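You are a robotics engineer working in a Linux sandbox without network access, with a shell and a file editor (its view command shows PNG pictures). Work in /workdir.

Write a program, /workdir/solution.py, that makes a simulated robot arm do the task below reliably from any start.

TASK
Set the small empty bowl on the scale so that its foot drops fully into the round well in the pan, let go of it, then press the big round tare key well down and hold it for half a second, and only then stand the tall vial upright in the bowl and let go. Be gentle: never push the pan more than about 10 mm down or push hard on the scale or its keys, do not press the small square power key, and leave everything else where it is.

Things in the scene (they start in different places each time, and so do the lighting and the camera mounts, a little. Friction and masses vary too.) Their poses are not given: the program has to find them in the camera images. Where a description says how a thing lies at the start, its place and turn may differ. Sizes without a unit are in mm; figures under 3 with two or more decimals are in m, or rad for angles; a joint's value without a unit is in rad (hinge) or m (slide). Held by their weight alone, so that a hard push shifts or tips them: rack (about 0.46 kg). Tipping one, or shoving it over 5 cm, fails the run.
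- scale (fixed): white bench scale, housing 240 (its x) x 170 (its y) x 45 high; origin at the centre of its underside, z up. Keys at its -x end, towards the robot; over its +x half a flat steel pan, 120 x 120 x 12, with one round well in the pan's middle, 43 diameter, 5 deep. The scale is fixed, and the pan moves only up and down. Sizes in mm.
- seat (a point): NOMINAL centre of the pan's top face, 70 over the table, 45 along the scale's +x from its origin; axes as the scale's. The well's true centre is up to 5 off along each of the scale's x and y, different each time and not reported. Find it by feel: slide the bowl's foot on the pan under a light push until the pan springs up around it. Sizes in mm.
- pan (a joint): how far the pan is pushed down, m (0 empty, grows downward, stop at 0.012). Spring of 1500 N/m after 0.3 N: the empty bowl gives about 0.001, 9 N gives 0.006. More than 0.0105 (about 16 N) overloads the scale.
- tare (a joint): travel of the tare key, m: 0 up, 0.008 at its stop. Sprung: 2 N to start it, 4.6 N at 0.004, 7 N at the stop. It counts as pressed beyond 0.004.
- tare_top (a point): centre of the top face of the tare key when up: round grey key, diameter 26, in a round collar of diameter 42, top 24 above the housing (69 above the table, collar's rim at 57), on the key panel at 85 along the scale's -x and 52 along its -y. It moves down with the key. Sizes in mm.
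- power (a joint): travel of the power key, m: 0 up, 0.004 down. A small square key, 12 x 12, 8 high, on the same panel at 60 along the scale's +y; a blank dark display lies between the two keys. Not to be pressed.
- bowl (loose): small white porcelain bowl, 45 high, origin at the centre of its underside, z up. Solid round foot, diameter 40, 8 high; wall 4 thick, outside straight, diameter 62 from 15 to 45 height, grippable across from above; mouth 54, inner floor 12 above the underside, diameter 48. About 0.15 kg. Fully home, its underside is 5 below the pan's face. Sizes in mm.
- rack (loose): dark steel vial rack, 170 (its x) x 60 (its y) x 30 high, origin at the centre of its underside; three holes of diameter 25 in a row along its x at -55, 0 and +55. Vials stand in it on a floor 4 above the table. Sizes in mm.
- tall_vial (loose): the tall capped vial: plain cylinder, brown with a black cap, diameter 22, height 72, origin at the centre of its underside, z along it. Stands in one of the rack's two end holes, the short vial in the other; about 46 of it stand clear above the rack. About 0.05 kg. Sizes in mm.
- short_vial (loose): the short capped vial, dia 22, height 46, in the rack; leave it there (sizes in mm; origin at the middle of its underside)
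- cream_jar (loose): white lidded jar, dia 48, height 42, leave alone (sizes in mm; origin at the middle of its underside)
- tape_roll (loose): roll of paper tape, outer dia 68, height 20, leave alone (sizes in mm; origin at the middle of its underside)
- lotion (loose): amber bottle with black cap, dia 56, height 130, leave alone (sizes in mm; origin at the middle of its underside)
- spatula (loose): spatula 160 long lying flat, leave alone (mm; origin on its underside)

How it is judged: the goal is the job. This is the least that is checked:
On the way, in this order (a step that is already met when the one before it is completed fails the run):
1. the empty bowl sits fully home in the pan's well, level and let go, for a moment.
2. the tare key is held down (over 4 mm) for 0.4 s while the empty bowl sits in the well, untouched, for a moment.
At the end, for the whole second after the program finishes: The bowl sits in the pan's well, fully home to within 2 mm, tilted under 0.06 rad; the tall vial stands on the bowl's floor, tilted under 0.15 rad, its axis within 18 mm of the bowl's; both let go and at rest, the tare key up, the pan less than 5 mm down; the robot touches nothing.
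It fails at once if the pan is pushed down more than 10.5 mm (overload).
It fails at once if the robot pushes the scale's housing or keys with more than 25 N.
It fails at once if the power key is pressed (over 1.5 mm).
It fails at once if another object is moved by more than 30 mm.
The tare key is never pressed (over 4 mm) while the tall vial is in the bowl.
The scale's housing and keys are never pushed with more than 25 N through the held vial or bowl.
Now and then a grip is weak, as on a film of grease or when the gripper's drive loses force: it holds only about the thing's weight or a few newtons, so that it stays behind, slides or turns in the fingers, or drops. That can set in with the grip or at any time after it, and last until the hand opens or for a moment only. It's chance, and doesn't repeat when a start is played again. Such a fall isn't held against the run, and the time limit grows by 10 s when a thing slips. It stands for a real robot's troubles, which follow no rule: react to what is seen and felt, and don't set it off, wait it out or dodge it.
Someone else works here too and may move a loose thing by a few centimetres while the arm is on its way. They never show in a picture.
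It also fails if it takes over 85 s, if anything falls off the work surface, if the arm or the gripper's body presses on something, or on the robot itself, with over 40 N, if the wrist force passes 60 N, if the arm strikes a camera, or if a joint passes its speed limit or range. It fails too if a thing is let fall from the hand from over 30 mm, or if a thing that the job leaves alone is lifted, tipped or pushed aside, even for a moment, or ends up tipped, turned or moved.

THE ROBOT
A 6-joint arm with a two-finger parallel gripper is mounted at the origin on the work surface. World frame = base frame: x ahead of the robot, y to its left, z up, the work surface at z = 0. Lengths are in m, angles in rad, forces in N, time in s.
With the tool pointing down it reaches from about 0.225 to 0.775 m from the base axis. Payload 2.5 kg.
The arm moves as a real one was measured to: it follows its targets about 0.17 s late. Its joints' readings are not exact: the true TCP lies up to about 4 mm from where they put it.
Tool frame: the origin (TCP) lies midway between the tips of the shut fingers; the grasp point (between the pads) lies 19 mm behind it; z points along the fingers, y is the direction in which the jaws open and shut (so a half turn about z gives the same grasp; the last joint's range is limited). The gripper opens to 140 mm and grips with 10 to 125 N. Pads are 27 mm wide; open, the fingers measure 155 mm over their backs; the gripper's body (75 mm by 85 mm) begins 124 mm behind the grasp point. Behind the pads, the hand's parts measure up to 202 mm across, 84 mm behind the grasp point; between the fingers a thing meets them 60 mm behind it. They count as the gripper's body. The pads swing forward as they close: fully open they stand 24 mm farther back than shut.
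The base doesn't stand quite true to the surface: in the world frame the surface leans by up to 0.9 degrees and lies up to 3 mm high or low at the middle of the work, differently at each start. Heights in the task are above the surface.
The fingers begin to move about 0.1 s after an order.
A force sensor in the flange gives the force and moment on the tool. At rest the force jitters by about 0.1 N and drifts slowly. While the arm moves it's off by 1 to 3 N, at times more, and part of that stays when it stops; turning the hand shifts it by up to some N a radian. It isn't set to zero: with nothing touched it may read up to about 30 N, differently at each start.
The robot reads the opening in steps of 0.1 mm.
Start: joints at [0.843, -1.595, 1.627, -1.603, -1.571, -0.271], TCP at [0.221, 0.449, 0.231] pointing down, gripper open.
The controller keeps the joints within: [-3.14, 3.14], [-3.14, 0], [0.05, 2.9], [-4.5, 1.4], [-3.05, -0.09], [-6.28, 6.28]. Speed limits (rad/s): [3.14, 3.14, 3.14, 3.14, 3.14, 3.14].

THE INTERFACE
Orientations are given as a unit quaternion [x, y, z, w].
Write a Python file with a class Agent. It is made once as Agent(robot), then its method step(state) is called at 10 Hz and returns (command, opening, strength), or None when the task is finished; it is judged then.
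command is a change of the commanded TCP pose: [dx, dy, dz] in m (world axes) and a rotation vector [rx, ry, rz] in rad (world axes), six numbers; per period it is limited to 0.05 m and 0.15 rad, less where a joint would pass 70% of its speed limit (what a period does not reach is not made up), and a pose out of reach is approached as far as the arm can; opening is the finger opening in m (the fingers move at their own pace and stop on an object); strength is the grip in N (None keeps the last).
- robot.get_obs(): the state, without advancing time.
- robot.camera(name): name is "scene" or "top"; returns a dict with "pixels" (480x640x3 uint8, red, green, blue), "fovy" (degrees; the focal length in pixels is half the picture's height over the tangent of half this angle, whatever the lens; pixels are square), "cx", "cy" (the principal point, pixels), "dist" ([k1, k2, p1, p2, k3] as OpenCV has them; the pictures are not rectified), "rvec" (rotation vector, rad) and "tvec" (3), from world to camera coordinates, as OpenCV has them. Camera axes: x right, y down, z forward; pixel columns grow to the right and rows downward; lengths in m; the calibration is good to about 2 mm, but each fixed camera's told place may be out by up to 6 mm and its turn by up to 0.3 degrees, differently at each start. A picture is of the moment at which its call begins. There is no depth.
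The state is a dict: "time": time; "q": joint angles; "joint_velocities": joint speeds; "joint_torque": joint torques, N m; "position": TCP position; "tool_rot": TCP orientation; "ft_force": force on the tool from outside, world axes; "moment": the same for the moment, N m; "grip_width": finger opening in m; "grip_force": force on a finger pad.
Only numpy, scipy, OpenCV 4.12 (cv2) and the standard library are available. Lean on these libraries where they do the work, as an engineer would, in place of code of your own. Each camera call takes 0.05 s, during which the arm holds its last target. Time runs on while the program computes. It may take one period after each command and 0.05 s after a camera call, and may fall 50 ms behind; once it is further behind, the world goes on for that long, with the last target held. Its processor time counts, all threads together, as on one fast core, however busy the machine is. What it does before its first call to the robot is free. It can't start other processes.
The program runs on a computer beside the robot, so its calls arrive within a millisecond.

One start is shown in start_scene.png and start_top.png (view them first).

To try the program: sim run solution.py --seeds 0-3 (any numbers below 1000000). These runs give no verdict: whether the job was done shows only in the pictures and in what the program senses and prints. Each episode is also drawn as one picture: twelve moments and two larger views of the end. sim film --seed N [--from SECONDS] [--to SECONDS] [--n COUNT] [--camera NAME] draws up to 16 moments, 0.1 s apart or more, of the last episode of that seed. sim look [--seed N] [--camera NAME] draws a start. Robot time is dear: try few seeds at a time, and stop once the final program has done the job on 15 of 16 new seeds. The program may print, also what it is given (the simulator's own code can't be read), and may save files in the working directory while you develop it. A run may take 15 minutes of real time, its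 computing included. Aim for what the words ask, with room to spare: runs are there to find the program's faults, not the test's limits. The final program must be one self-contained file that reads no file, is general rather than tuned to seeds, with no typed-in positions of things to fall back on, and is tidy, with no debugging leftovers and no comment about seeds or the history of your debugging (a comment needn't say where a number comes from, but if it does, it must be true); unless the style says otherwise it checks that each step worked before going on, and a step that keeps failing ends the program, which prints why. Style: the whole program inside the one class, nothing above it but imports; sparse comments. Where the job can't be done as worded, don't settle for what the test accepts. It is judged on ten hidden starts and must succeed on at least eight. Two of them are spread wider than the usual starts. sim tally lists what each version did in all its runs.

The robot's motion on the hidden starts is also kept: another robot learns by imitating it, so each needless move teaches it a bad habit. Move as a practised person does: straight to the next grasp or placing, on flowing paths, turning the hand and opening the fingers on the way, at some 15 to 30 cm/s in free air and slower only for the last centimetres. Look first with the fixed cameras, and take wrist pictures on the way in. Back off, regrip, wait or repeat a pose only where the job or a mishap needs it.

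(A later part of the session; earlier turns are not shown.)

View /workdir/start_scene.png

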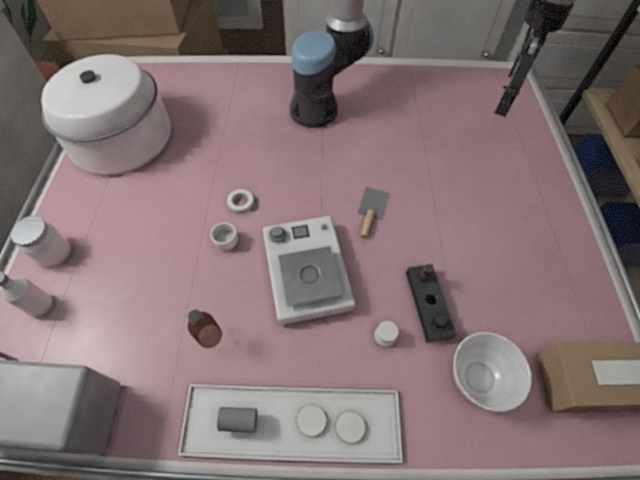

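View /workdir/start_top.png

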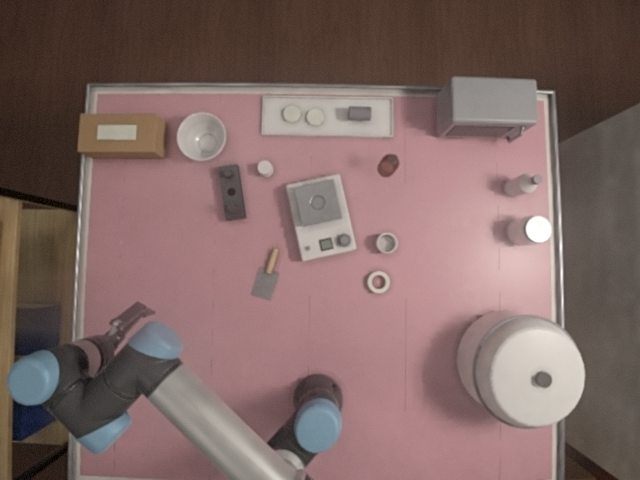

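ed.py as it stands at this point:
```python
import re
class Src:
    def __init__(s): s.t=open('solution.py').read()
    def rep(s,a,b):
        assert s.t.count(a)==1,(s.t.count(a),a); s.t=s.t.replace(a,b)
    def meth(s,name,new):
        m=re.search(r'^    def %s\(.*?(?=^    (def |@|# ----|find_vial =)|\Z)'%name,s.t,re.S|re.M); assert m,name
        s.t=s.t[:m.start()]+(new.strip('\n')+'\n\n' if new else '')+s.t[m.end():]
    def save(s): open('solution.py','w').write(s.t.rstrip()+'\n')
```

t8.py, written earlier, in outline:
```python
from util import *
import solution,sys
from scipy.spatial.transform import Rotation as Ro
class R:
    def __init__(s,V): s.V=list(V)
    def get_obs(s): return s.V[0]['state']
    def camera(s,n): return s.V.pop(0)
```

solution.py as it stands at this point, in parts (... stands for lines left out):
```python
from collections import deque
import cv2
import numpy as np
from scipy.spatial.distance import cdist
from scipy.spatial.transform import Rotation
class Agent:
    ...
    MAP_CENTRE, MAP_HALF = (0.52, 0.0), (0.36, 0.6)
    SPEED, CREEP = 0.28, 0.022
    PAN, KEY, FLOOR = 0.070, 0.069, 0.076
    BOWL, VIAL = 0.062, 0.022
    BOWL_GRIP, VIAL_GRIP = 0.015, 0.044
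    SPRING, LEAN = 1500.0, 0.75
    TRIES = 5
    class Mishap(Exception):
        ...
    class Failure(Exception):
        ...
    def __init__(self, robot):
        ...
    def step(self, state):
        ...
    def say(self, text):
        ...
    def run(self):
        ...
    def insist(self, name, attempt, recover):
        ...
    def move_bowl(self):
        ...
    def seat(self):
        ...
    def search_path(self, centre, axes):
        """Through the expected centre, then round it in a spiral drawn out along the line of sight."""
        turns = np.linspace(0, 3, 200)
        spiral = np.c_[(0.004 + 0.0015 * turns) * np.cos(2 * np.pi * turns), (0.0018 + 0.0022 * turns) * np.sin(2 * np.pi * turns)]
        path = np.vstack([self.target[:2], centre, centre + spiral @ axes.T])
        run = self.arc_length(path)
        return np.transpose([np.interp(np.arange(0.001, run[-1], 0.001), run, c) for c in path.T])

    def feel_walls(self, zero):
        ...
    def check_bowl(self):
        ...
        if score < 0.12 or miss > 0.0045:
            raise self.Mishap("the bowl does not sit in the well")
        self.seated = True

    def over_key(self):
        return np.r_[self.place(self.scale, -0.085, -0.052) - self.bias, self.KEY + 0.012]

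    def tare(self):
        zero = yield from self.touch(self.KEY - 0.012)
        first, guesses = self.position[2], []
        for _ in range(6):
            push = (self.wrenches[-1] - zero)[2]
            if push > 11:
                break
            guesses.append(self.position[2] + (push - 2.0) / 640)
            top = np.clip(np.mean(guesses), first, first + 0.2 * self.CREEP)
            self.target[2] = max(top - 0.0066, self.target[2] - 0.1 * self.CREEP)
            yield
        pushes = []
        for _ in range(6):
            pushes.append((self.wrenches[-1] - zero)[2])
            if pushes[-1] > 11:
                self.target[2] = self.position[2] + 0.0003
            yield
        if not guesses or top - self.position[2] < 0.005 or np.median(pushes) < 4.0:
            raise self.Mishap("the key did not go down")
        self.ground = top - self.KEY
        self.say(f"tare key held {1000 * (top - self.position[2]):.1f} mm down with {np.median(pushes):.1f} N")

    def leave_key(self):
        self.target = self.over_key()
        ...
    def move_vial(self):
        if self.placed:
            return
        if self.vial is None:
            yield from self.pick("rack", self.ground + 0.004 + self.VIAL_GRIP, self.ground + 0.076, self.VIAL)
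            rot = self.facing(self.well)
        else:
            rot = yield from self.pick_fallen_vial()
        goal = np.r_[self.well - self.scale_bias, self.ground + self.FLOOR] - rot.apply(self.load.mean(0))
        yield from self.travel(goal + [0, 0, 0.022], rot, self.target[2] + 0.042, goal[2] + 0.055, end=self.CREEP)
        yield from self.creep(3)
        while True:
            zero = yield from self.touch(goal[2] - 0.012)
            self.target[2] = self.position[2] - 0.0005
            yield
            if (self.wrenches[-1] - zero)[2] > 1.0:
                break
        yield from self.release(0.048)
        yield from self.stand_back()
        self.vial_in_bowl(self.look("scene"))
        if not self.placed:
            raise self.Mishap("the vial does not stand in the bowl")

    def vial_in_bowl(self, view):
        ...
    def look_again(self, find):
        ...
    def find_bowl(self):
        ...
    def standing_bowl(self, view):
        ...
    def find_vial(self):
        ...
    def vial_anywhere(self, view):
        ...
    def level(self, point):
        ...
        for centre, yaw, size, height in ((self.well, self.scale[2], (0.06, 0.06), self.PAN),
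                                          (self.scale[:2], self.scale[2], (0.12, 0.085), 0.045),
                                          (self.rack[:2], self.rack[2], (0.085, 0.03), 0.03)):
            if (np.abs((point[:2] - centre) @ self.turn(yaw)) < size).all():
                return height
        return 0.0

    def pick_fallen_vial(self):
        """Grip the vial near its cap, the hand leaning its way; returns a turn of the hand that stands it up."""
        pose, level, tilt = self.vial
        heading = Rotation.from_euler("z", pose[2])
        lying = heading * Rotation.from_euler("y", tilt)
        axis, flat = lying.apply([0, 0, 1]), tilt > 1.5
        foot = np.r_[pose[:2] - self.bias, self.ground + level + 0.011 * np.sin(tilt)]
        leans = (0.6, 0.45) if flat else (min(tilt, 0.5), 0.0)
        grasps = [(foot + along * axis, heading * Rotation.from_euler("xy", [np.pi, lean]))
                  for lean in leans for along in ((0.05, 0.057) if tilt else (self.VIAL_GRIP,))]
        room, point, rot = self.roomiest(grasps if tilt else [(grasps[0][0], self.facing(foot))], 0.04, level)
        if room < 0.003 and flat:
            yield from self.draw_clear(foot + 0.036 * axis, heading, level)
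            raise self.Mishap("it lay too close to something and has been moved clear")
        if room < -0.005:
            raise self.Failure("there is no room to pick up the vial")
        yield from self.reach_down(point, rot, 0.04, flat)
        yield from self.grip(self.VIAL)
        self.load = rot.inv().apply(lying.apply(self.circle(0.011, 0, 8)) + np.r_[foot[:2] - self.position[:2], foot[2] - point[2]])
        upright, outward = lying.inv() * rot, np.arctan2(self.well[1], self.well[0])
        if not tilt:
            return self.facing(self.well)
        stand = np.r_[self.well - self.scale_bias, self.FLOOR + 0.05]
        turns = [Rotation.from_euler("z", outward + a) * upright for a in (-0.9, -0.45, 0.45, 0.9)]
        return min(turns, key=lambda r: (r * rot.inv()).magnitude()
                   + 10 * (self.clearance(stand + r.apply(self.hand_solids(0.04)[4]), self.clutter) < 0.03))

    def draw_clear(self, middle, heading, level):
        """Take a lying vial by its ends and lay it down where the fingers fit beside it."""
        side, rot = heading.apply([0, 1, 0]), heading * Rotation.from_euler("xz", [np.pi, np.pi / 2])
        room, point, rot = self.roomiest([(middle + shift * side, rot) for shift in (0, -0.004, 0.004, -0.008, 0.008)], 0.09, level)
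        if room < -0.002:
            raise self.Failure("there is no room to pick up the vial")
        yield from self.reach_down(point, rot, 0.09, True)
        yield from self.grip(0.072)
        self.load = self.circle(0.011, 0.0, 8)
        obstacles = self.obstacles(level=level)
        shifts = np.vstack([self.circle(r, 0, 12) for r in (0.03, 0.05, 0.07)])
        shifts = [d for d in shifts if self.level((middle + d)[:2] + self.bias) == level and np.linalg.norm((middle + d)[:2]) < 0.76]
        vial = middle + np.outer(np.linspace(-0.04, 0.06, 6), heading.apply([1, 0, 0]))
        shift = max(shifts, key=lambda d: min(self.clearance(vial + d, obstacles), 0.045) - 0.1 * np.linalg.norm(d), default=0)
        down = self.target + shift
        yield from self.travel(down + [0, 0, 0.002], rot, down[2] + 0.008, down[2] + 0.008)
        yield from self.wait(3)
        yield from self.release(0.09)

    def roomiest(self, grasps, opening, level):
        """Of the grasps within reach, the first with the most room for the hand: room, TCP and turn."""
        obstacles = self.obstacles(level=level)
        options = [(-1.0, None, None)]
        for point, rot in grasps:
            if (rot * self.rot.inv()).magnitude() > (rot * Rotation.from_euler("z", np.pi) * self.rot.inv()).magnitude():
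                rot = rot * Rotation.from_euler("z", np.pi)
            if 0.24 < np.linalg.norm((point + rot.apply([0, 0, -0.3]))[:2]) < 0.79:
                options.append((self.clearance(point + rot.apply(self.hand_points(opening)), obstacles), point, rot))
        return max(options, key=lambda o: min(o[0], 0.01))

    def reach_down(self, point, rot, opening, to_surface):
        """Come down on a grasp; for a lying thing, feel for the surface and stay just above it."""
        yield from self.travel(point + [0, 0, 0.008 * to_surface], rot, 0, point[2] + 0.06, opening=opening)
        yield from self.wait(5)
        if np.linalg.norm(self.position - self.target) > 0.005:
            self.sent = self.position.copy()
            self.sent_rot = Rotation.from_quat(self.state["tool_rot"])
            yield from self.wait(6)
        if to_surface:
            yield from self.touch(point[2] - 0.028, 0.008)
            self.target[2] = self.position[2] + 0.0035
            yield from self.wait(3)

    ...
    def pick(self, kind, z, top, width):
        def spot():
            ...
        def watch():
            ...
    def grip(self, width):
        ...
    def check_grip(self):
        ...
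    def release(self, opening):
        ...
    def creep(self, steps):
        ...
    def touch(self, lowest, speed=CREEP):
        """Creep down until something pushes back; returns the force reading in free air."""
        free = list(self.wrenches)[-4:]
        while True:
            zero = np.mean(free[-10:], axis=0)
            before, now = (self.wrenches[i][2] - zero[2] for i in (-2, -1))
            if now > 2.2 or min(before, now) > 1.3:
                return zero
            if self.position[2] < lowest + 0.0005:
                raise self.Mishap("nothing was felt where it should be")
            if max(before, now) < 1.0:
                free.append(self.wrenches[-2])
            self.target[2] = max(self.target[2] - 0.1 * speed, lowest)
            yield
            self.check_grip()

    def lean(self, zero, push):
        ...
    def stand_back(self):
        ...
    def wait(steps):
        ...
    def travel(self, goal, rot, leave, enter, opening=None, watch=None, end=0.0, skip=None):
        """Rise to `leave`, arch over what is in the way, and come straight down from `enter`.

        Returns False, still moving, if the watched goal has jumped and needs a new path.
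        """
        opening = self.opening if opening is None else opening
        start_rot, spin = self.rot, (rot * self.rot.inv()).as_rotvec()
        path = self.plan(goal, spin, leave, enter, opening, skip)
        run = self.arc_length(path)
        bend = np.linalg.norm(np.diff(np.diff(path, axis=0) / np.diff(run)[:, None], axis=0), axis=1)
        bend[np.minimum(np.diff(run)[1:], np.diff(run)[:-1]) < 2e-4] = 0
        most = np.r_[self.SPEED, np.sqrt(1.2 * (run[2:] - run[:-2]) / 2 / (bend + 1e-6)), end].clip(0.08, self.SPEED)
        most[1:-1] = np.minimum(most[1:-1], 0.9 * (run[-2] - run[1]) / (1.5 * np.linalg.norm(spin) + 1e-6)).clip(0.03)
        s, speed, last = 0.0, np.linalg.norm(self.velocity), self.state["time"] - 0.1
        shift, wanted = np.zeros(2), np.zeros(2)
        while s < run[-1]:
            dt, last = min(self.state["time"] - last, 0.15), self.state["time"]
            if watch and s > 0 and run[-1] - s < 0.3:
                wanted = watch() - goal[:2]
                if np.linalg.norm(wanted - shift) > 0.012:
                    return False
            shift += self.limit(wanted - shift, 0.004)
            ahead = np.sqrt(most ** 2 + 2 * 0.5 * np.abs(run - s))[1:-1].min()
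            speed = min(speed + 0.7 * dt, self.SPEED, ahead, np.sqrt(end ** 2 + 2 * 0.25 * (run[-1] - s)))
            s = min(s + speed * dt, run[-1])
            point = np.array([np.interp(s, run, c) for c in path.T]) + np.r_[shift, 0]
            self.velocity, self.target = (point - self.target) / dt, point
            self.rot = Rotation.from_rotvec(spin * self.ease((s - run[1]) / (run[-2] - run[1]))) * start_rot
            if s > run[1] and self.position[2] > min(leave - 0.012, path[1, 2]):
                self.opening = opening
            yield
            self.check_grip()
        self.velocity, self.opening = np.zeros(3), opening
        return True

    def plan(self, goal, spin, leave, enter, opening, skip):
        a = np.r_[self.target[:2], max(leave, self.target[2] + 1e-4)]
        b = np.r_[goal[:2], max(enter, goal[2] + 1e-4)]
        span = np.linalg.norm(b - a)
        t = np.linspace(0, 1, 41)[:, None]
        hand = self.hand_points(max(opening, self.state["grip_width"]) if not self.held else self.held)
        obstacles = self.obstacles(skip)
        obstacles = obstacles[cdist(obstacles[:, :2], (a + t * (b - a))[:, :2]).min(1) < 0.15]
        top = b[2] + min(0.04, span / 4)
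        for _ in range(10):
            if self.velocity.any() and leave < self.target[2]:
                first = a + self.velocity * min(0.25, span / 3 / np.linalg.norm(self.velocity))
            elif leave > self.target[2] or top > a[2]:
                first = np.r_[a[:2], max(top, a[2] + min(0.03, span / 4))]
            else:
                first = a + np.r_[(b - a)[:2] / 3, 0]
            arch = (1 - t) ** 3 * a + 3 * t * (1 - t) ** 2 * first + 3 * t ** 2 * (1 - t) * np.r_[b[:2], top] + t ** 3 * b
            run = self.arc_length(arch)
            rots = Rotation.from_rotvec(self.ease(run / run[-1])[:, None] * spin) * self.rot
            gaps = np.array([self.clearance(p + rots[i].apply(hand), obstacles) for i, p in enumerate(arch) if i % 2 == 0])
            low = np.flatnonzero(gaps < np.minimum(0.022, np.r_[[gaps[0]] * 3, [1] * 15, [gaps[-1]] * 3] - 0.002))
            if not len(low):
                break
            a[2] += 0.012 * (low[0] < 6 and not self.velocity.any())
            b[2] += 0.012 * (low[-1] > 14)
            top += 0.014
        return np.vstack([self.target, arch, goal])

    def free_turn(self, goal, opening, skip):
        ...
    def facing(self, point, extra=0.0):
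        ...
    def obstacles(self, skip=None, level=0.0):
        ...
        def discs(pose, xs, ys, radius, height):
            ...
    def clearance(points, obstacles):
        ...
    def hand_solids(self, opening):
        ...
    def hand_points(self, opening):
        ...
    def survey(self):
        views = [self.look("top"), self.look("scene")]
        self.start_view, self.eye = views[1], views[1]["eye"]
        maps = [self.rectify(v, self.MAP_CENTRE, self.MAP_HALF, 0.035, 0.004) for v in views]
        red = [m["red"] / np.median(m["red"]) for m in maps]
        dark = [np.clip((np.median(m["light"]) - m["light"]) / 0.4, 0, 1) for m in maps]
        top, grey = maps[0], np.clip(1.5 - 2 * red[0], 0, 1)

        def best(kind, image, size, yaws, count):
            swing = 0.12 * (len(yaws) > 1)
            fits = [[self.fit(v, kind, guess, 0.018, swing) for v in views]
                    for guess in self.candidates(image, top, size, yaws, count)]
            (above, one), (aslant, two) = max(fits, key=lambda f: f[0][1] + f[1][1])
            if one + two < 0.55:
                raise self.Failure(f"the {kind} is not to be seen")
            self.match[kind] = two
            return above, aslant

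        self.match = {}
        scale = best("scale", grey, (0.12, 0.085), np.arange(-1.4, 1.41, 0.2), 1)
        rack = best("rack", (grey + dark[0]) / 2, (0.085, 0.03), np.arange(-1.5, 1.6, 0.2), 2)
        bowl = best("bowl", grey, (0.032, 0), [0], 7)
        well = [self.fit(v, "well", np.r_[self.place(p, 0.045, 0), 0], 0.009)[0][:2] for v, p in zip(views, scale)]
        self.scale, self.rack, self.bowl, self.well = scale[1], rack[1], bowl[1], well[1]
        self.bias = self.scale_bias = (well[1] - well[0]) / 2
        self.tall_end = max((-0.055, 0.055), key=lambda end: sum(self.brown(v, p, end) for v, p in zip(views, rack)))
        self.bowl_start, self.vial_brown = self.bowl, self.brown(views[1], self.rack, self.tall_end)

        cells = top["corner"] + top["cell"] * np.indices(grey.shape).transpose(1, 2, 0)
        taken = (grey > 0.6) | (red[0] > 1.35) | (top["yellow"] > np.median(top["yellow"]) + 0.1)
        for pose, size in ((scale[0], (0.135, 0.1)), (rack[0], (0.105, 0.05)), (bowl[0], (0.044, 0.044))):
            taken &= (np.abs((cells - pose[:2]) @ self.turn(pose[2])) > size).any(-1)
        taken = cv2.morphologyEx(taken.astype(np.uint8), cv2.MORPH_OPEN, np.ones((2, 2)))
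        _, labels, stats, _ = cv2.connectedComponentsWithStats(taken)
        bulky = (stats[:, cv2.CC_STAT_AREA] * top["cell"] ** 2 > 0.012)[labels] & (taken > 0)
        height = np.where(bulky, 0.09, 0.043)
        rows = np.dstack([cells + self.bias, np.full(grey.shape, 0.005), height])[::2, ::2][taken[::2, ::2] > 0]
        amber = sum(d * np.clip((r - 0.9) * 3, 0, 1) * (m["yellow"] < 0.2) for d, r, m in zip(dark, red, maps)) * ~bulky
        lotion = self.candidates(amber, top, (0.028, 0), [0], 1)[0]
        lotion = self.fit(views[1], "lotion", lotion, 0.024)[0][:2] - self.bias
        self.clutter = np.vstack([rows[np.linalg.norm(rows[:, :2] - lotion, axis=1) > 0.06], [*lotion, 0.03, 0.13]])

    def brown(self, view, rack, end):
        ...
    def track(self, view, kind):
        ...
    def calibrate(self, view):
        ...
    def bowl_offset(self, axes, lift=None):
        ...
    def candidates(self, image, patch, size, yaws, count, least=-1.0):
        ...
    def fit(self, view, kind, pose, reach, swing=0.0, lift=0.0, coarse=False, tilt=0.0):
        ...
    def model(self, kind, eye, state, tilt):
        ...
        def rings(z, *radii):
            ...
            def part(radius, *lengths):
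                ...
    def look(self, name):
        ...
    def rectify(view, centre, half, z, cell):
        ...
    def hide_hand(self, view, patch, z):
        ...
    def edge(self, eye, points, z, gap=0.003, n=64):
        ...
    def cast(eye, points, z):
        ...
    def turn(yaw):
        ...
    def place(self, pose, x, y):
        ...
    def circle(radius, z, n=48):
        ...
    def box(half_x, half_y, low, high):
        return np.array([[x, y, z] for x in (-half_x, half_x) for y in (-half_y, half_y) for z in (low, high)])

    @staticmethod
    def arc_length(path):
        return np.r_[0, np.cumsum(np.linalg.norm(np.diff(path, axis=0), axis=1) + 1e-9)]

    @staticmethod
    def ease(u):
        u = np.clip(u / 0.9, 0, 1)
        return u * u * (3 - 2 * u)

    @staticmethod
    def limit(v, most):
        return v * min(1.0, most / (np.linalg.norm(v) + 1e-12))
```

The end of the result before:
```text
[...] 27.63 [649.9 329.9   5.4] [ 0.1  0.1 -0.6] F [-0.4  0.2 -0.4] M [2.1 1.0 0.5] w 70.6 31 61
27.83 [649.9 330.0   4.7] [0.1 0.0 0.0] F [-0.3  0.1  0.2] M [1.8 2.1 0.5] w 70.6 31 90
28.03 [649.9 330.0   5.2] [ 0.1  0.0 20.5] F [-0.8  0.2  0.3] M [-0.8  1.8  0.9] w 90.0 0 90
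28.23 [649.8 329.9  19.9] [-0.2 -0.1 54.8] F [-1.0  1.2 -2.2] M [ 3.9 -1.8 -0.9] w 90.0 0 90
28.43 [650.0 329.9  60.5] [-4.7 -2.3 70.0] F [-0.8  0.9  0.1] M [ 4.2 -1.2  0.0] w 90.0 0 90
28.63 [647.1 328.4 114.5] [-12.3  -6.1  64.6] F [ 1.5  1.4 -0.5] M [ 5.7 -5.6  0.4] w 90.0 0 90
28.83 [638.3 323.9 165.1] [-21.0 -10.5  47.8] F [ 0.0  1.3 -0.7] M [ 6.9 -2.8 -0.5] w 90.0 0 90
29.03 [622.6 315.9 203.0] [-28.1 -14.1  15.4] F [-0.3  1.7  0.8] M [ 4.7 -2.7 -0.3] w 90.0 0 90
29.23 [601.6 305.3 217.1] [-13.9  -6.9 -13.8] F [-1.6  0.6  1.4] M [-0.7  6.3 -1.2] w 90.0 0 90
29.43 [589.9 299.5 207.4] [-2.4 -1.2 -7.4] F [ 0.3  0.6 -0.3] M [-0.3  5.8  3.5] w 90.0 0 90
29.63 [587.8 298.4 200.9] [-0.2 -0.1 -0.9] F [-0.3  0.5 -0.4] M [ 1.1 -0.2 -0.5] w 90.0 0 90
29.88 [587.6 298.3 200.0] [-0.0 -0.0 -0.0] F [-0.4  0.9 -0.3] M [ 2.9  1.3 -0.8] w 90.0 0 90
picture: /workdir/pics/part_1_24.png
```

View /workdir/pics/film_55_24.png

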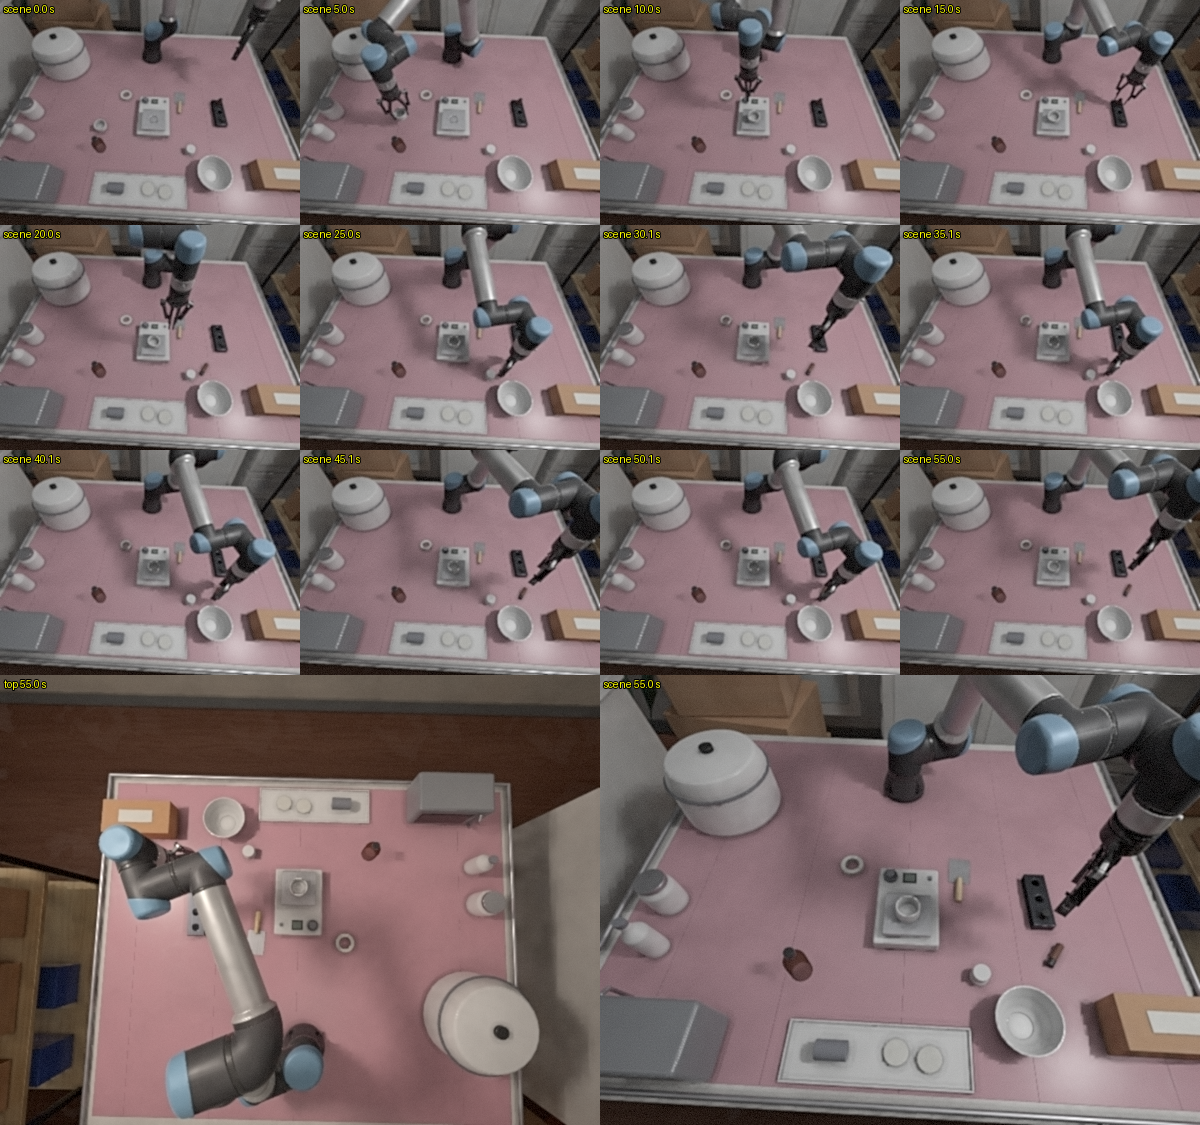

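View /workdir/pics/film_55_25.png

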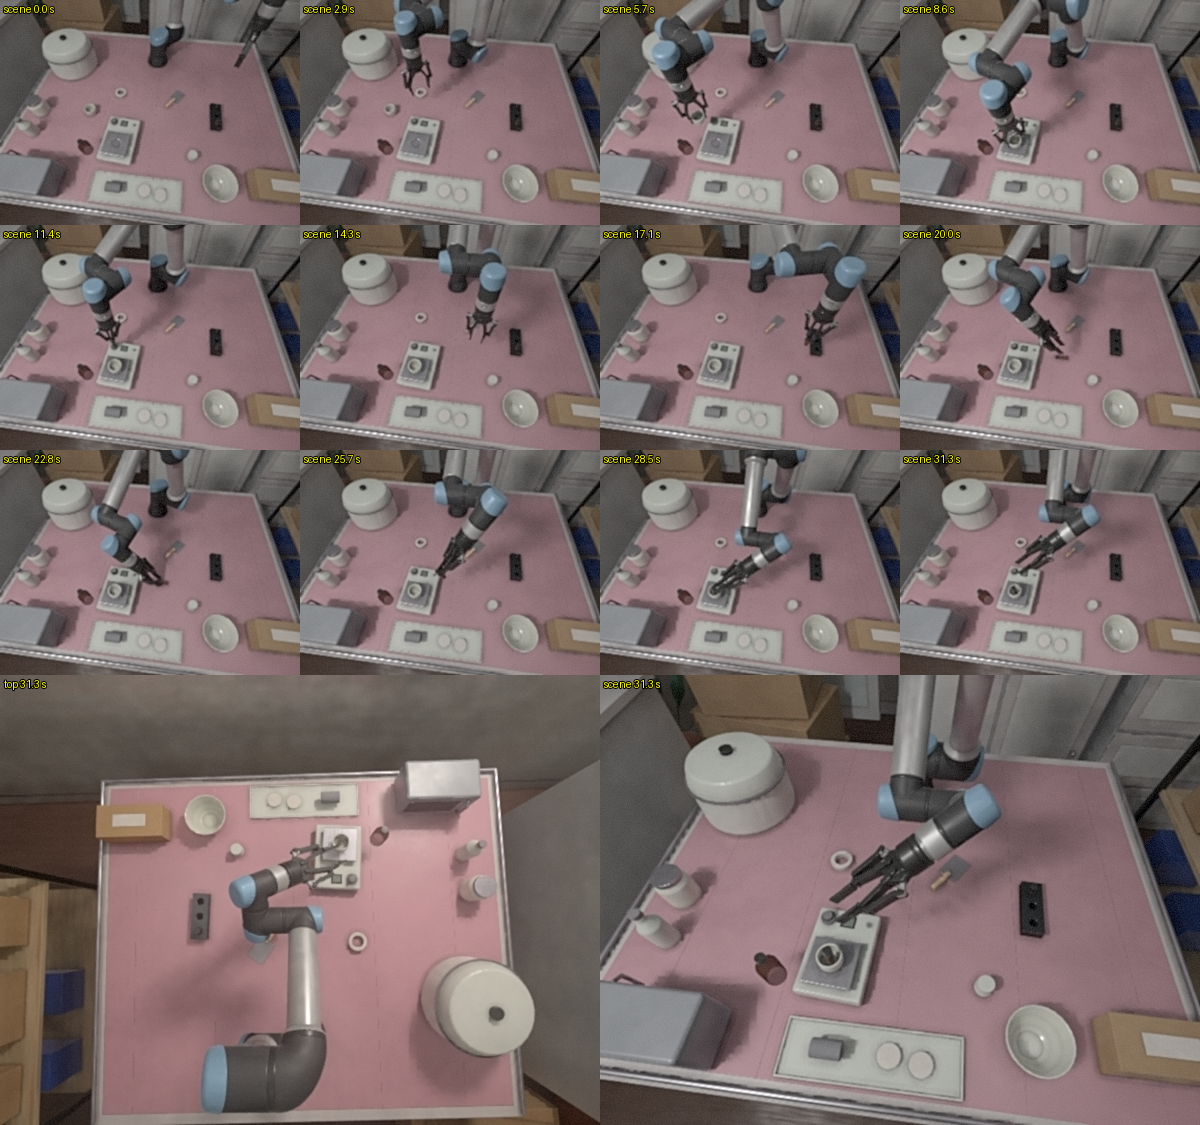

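```bash
cd /workdir; python3 - <<'E'
from ed import Src
s=Src()
s.meth('tare','''
    def tare(self):
        zero = yield from self.touch(self.KEY - 0.012, 0.015)
        # The key's top was met at most 1.5 mm above the first contact felt: 5.7 to 7.2 mm of travel.
        top = self.contact
        pushes = []
        for _ in range(11):
            pushes.append((self.wrenches[-1] - zero)[2])
            if max(pushes) < 11:
                self.target[2] = max(top - 0.0061, self.target[2] - 0.002)
            elif pushes[-1] > 11:
                self.target[2] = self.position[2] + 0.0003
            yield
        depth, push = top - self.position[2], np.median(pushes[-5:])
        if depth < 0.0045 or push < 4.2:
            raise self.Mishap("the key did not go down")
        self.ground = top + 0.0007 - self.KEY
        self.say(f"tare key held at least {1000 * depth:.1f} mm down with {push:.1f} N")
''')
s.rep('''            if now > 2.2 or min(before, now) > 1.3:
                return zero''','''            if now > 2.2 or min(before, now) > 1.3:
                self.contact = self.position[2] + 0.1 * speed * (before > 1.3)
                return zero''')
s.rep("self.KEY + 0.012]","self.KEY + 0.009]")
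s.rep("turns = np.linspace(0, 3, 200)","turns = np.linspace(0, 2, 150)")
s.rep("0.9 * (run[-2] - run[1]) / (1.5 * np.linalg.norm(spin) + 1e-6)","(run[-2] - run[1]) / (np.linalg.norm(spin) + 1e-6)")
s.meth('ease','''
    def ease(u):
        """The share of the hand's turn made after a share of the arch."""
        return np.clip(u / 0.88, 0, 1)
''')
s.rep("top = b[2] + min(0.04, span / 4)","top = b[2] + min(0.04, span / 4) * (enter > goal[2])")
s.rep("first = np.r_[a[:2], max(top, a[2] + min(0.03, span / 4))]","first = np.r_[a[:2], max(top, a[2] + min(0.03, span / 4) * (enter > goal[2]))]")
s.meth('pick_fallen_vial','''
    def pick_fallen_vial(self):
        """Grip the vial near its cap; returns a turn of the hand that stands it up."""
        pose, level, tilt = self.vial
        lying, flat = Rotation.from_euler("yz", [tilt, pose[2]]), tilt > 1.5
        foot = np.r_[pose[:2] - self.bias, self.ground + level + 0.011 * np.sin(tilt)]
        room, point, rot = self.roomiest(self.cap_grasps(foot, pose[2], tilt), 0.04, self.obstacles(level=level))
        if room < 0.003 and flat:
            yield from self.draw_clear(foot + lying.apply([0, 0, 0.036]), pose[2], level)
            raise self.Mishap("it lay awkwardly and has been laid down again")
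        if room < -0.005:
            raise self.Failure("there is no room to pick up the vial")
        yield from self.reach_down(point, rot, 0.04, flat)
        yield from self.grip(self.VIAL)
        self.load = rot.inv().apply(lying.apply(self.circle(0.011, 0, 8)) + foot - point)
        if not tilt:
            return self.facing(self.well)
        stand, outward = np.r_[self.well - self.scale_bias, self.FLOOR + 0.05], np.arctan2(self.well[1], self.well[0])
        turns = [Rotation.from_euler("z", outward + a) * lying.inv() * rot for a in (-0.9, -0.45, 0.45, 0.9)]
        body = self.hand_solids(self.VIAL)[-1]
        return min(turns, key=lambda r: (self.clearance(stand + r.apply(body), self.clutter) < 0.03, (r * rot.inv()).magnitude()))

    def cap_grasps(self, foot, yaw, tilt):
        """Grasps across the vial's upper end, the hand leaning the vial's way."""
        if not tilt:
            return [(foot + [0, 0, self.VIAL_GRIP], self.facing(foot))]
        axis = Rotation.from_euler("yz", [tilt, yaw]).apply([0, 0, 1])
        return [(foot + along * axis, Rotation.from_euler("xyz", [np.pi, lean, yaw]))
                for lean in ((0.6, 0.45) if tilt > 1.5 else (0.5, 0.0)) for along in (0.05, 0.057)]
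''')
s.meth('draw_clear','''
    def draw_clear(self, middle, yaw, level):
        """Take a lying vial by its ends and lay it down where and how it can be taken by the cap."""
        obstacles = self.obstacles(level=level)
        obstacles = obstacles[np.linalg.norm(obstacles[:, :2] - middle[:2], axis=1) < 0.28]
        side, rot = np.r_[self.turn(yaw)[:, 1], 0], Rotation.from_euler("xz", [np.pi, yaw + np.pi / 2])
        room, point, rot = self.roomiest([(middle + d * side, rot) for d in (0, -0.004, 0.004, -0.008, 0.008)], 0.09, obstacles)
        options = []
        for shift in np.vstack([self.circle(r, 0, 8) for r in (0.03, 0.07, 0.12)] * int(room > -0.002) + [np.empty((0, 3))]):
            for angle in (0, np.pi / 2, -np.pi / 2):
                foot = middle + shift - np.r_[0.036 * self.turn(yaw + angle)[:, 0], 0]
                laid = (point + shift, Rotation.from_euler("z", angle) * rot)
                free = min(self.roomiest(self.cap_grasps(foot, yaw + angle, np.pi / 2)[:1], 0.04, obstacles)[0],
                           self.roomiest([laid], 0.09, obstacles)[0], self.clearance((middle + shift)[None], obstacles) - 0.011)
                if free > 0.008 and self.level((middle + shift)[:2] + self.bias) == level:
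                    options.append((min(free, 0.025) - 0.05 * np.linalg.norm(shift) - 0.002 * abs(angle), shift, laid[1]))
        if not options:
            raise self.Failure("there is no room to pick up the vial")
        _, shift, laid = max(options, key=lambda o: o[0])
        yield from self.reach_down(point, rot, 0.09, True)
        yield from self.grip(0.072)
        self.load = self.circle(0.011, 0.0, 8)
        down = self.target + shift
        yield from self.travel(down + [0, 0, 0.002], laid, down[2] + 0.02, down[2] + 0.02)
        yield from self.wait(3)
        yield from self.release(0.09)
''')
s.rep('''        options = []
        for shift in np.vstack([self.circle(r, 0, 8) for r in (0.03, 0.07, 0.12)] * int(room > -0.002) + [np.empty((0, 3))]):''','''        if room < -0.002:
            raise self.Failure("there is no room to pick up the vial")
        options = []
        for shift in np.vstack([self.circle(r, 0, 8) for r in (0.03, 0.07, 0.12)]):''')
s.rep('''        if not options:
            raise self.Failure("there is no room to pick up the vial")''','''        if not options:
            raise self.Failure("there is no room to lay the vial down")''')
s.rep("def roomiest(self, grasps, opening, level):","def roomiest(self, grasps, opening, obstacles):")
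s.rep('''        obstacles = self.obstacles(level=level)
        options = [(-1.0''','''        options = [(-1.0''')
s.rep("return max(options, key=lambda o: min(o[0], 0.01))","return max(options, key=lambda o: min(o[0], 0.012))")
s.rep('''        yield from self.travel(point + [0, 0, 0.008 * to_surface], rot, 0, point[2] + 0.06, opening=opening)
        yield from self.wait(5)
        if np.linalg.norm(self.position - self.target) > 0.005:
            self.sent = self.position.copy()
            self.sent_rot = Rotation.from_quat(self.state["tool_rot"])
            yield from self.wait(6)
''','''        tip = rot.apply(self.hand_points(opening))[:, 2].min()
        goal = np.r_[point[:2], point[2] - tip - 0.001] if to_surface else point
        yield from self.travel(goal, rot, 0, point[2] + 0.06, opening=opening)
        yield from self.wait(4)
        if np.linalg.norm(self.position - self.target) > 0.005:
            raise self.Failure("the vial is out of reach")
''')
s.rep("self.touch(point[2] - 0.028, 0.008)","self.touch(goal[2] - 0.022, 0.009)")
s.rep('''        top, grey = maps[0], np.clip(1.5 - 2 * red[0], 0, 1)

        def best(kind, image, size, yaws, count):''','''        greys = [np.clip(1.5 - 2 * r, 0, 1) for r in red]
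        top, grey = maps[0], greys[0]

        def best(kind, images, size, yaws, count):''')
s.rep("for guess in self.candidates(image, top, size, yaws, count)]","for image in images for guess in self.candidates(image, top, size, yaws, count)]")
s.rep('best("scale", grey,','best("scale", [grey],')
s.rep('best("rack", (grey + dark[0]) / 2, (0.085, 0.03), np.arange(-1.5, 1.6, 0.2), 2)','best("rack", [(g + d) / 2 for g, d in zip(greys, dark)], (0.085, 0.03), np.arange(-1.5, 1.6, 0.2), 2)')
s.rep('best("bowl", grey, (0.032, 0), [0], 7)','best("bowl", greys, (0.032, 0), [0], 6)')
s.save()
E
cat > t14.py <<'E'
from t8 import *
import time
cv2.setNumThreads(1)
for i in range(28):
    d=load(i); a=solution.Agent(R([d['top'][0],d['scene'][0]])); a.robot.get_obs=lambda:d['state']; a.state=dict(d['state']); t=time.time(); a.survey(); t=time.time()-t
    a.target=a.state['position'].copy(); a.rot=Ro.from_quat(a.state['tool_rot']); out=[]
    def mv(goal,rot,leave,enter,op,skip=None):
        spin=(rot*a.rot.inv()).as_rotvec(); t=time.time(); p=a.plan(goal,spin,leave,enter,op,skip); t=time.time()-t
        run=a.arc_length(p); rs=Ro.from_rotvec(a.ease((run-run[1])/(run[-2]-run[1]))[:,None]*spin)*a.rot; ob=a.obstacles(skip); h=a.hand_points(a.held or op)
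        g=[a.clearance(q+rs[k].apply(h),ob) for k,q in enumerate(p)][1:-1]
        out.append('z%3.0f/%3.0f/%3.0f gap%3.0f %.2f|'%(p[1,2]*1e3,p[:,2].max()*1e3,p[-2,2]*1e3,min(g)*1e3,t)); a.target=goal; a.rot=rot; a.state['grip_width']=op
    g=np.r_[a.bowl[:2]-a.bias,.015]; mv(g,a.free_turn(g,.09,'bowl'),0,.07,.09,'bowl')
    a.held=.062; a.load=a.circle(.031,.015,8); mv(np.r_[a.well-a.bias,.109],a.facing(a.well),.035,.12,.06); a.held=None; a.target[2]=.079; a.state['grip_width']=.08
    mv(a.over_key(),a.rot,.124,.089,0,'key'); a.seated=True; a.target[2]=.063
    g=np.r_[a.place(a.rack,a.tall_end,0)-a.bias,.048]; mv(g,a.free_turn(g,.05,'rack'),.083,.101,.05,'rack')
    a.held=.022; a.load=a.circle(.011,.044,8); mv(np.r_[a.well-a.bias,.142],a.facing(a.well),.09,.175,.02)
    print(i,'%.2f'%t,np.round(list(a.match.values()),2)*100,*out)
E
OMP_NUM_THREADS=1 python3 t14.py
```

```text
0 0.30 [68.0 44.0 42.0] z231/231/ 70 gap103 0.01| z 35/144/120 gap 35 0.01| z124/137/ 89 gap 44 0.01| z 83/129/101 gap 18 0.01| z 90/199/175 gap 16 0.01|
1 0.29 [64.0 54.0 48.0] z231/231/ 70 gap130 0.01| z 35/144/120 gap 35 0.01| z124/136/ 89 gap 44 0.01| z 83/129/101 gap 18 0.01| z 90/199/175 gap 16 0.01|
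2 0.27 [64.0 51.0 51.0] z231/231/ 70 gap 57 0.01| z 35/144/120 gap 35 0.01| z124/137/ 89 gap 44 0.01| z 83/129/101 gap 18 0.01| z 90/199/175 gap 16 0.01|
3 0.26 [66.0 51.0 47.0] z231/231/ 70 gap 42 0.01| z 35/144/120 gap 31 0.01| z124/136/ 89 gap 44 0.01| z 83/129/101 gap 18 0.01| z 90/199/175 gap 16 0.01|
4 0.28 [52.0 47.0 57.0] z231/231/ 70 gap136 0.00| z 35/144/120 gap 35 0.01| z124/136/ 89 gap 44 0.01| z 83/129/101 gap 18 0.01| z 90/199/175 gap 16 0.01|
5 0.25 [71.0 47.0 55.0] z231/231/ 70 gap 79 0.01| z 35/144/120 gap 35 0.01| z124/136/ 89 gap 44 0.01| z 83/129/101 gap 18 0.01| z 90/199/175 gap 16 0.01|
6 0.26 [54.0 45.0 55.0] z231/231/ 70 gap 66 0.01| z 35/144/120 gap 35 0.01| z124/137/ 89 gap 44 0.01| z 83/129/101 gap 18 0.01| z 90/199/175 gap 16 0.01|
7 0.25 [70.0 37.0 52.0] z231/231/ 70 gap 62 0.01| z 35/144/120 gap 35 0.01| z124/137/ 89 gap 44 0.01| z 83/129/101 gap 18 0.01| z 90/199/175 gap 16 0.01|
8 0.28 [50.0 37.0 47.0] z231/231/ 70 gap 53 0.01| z 35/144/120 gap 35 0.01| z124/137/ 89 gap 44 0.01| z 83/129/101 gap 18 0.01| z 90/199/175 gap 16 0.01|
9 0.26 [66.0 53.0 56.0] z231/231/ 70 gap 73 0.01| z 35/144/120 gap 35 0.01| z124/137/ 89 gap 44 0.01| z 83/129/101 gap 18 0.01| z 90/199/175 gap 16 0.01|
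10 0.26 [62.0 39.0 46.0] z231/231/ 70 gap110 0.00| z 35/144/120 gap 35 0.01| z124/136/ 89 gap 44 0.01| z 83/129/101 gap 18 0.01| z 90/199/175 gap 16 0.01|
11 0.27 [50.0 52.0 44.0] z231/231/ 70 gap154 0.00| z 35/144/120 gap 35 0.01| z124/136/ 89 gap 44 0.01| z 83/129/101 gap 18 0.01| z 90/199/175 gap 16 0.01|
12 0.26 [62.0 31.0 48.0] z231/231/ 70 gap122 0.00| z 35/144/120 gap 35 0.01| z124/136/ 89 gap 44 0.01| z 83/129/101 gap 18 0.01| z 90/199/175 gap 16 0.01|
13 0.26 [71.0 51.0 52.0] z231/231/ 70 gap 91 0.01| z 35/144/120 gap 35 0.01| z124/136/ 89 gap 44 0.01| z 83/129/101 gap 18 0.01| z 90/199/175 gap 16 0.01|
14 0.27 [65.0 36.0 44.0] z231/231/ 70 gap 44 0.01| z 35/144/120 gap 35 0.01| z124/137/ 89 gap 44 0.01| z 83/129/101 gap 18 0.01| z 90/199/175 gap 16 0.01|
15 0.25 [68.0 51.0 49.0] z231/231/ 70 gap 39 0.00| z 35/144/120 gap 33 0.01| z124/136/ 89 gap 44 0.01| z 83/129/101 gap 18 0.01| z 90/199/175 gap 16 0.01|
16 0.26 [68.0 51.0 52.0] z231/231/ 70 gap152 0.00| z 35/144/120 gap 35 0.01| z124/137/ 89 gap 44 0.01| z 83/129/101 gap 18 0.01| z 90/199/175 gap 16 0.01|
17 0.27 [68.0 49.0 54.0] z231/231/ 70 gap 76 0.00| z 35/144/120 gap 35 0.01| z124/136/ 89 gap 44 0.01| z 83/129/101 gap 18 0.01| z 90/199/175 gap 16 0.01|
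18 0.27 [55.0 48.0 54.0] z231/231/ 70 gap 77 0.01| z 35/144/120 gap 35 0.01| z124/137/ 89 gap 44 0.01| z 83/129/101 gap 18 0.01| z 90/199/175 gap 16 0.01|
19 0.26 [72.0 50.0 51.0] z231/231/ 70 gap 55 0.00| z 35/144/120 gap 35 0.01| z124/137/ 89 gap 44 0.01| z 83/129/101 gap 18 0.01| z 90/199/175 gap 16 0.01|
20 0.27 [56.0 51.0 51.0] z231/231/ 70 gap 82 0.01| z 35/144/120 gap 35 0.01| z124/136/ 89 gap 44 0.01| z 83/129/101 gap 18 0.01| z 90/199/175 gap 16 0.01|
21 0.27 [69.0 50.0 47.0] z231/231/ 70 gap 38 0.01| z 35/144/120 gap 30 0.01| z124/137/ 89 gap 44 0.01| z 83/129/101 gap 18 0.01| z 90/199/175 gap 16 0.01|
22 0.27 [65.0 41.0 51.0] z231/231/ 70 gap 82 0.01| z 35/144/120 gap 35 0.01| z124/137/ 89 gap 44 0.01| z 83/129/101 gap 18 0.01| z 90/199/175 gap 16 0.01|
23 0.28 [66.0 37.0 58.0] z231/231/ 70 gap 48 0.01| z 35/144/120 gap 35 0.01| z124/137/ 89 gap 44 0.01| z 83/129/101 gap 18 0.01| z 90/199/175 gap 16 0.01|
24 0.28 [63.0 53.0 55.0] z231/231/ 70 gap 58 0.01| z 35/144/120 gap 35 0.01| z124/136/ 89 gap 44 0.01| z 83/129/101 gap 18 0.01| z 90/199/175 gap 16 0.01|
25 0.29 [67.0 50.0 51.0] z231/231/ 70 gap 91 0.01| z 35/144/120 gap 35 0.01| z124/136/ 89 gap 44 0.01| z 83/129/101 gap 18 0.01| z 90/199/175 gap 16 0.01|
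26 0.28 [51.0 55.0 54.0] z231/231/ 70 gap134 0.00| z 35/144/120 gap 35 0.01| z124/137/ 89 gap 44 0.01| z 83/129/101 gap 18 0.01| z 90/199/175 gap 16 0.01|
27 0.31 [60.0 49.0 53.0] z231/231/ 70 gap127 0.01| z 35/144/120 gap 35 0.01| z124/137/ 89 gap 44 0.01| z 83/129/101 gap 18 0.01| z 90/199/175 gap 16 0.01|
```

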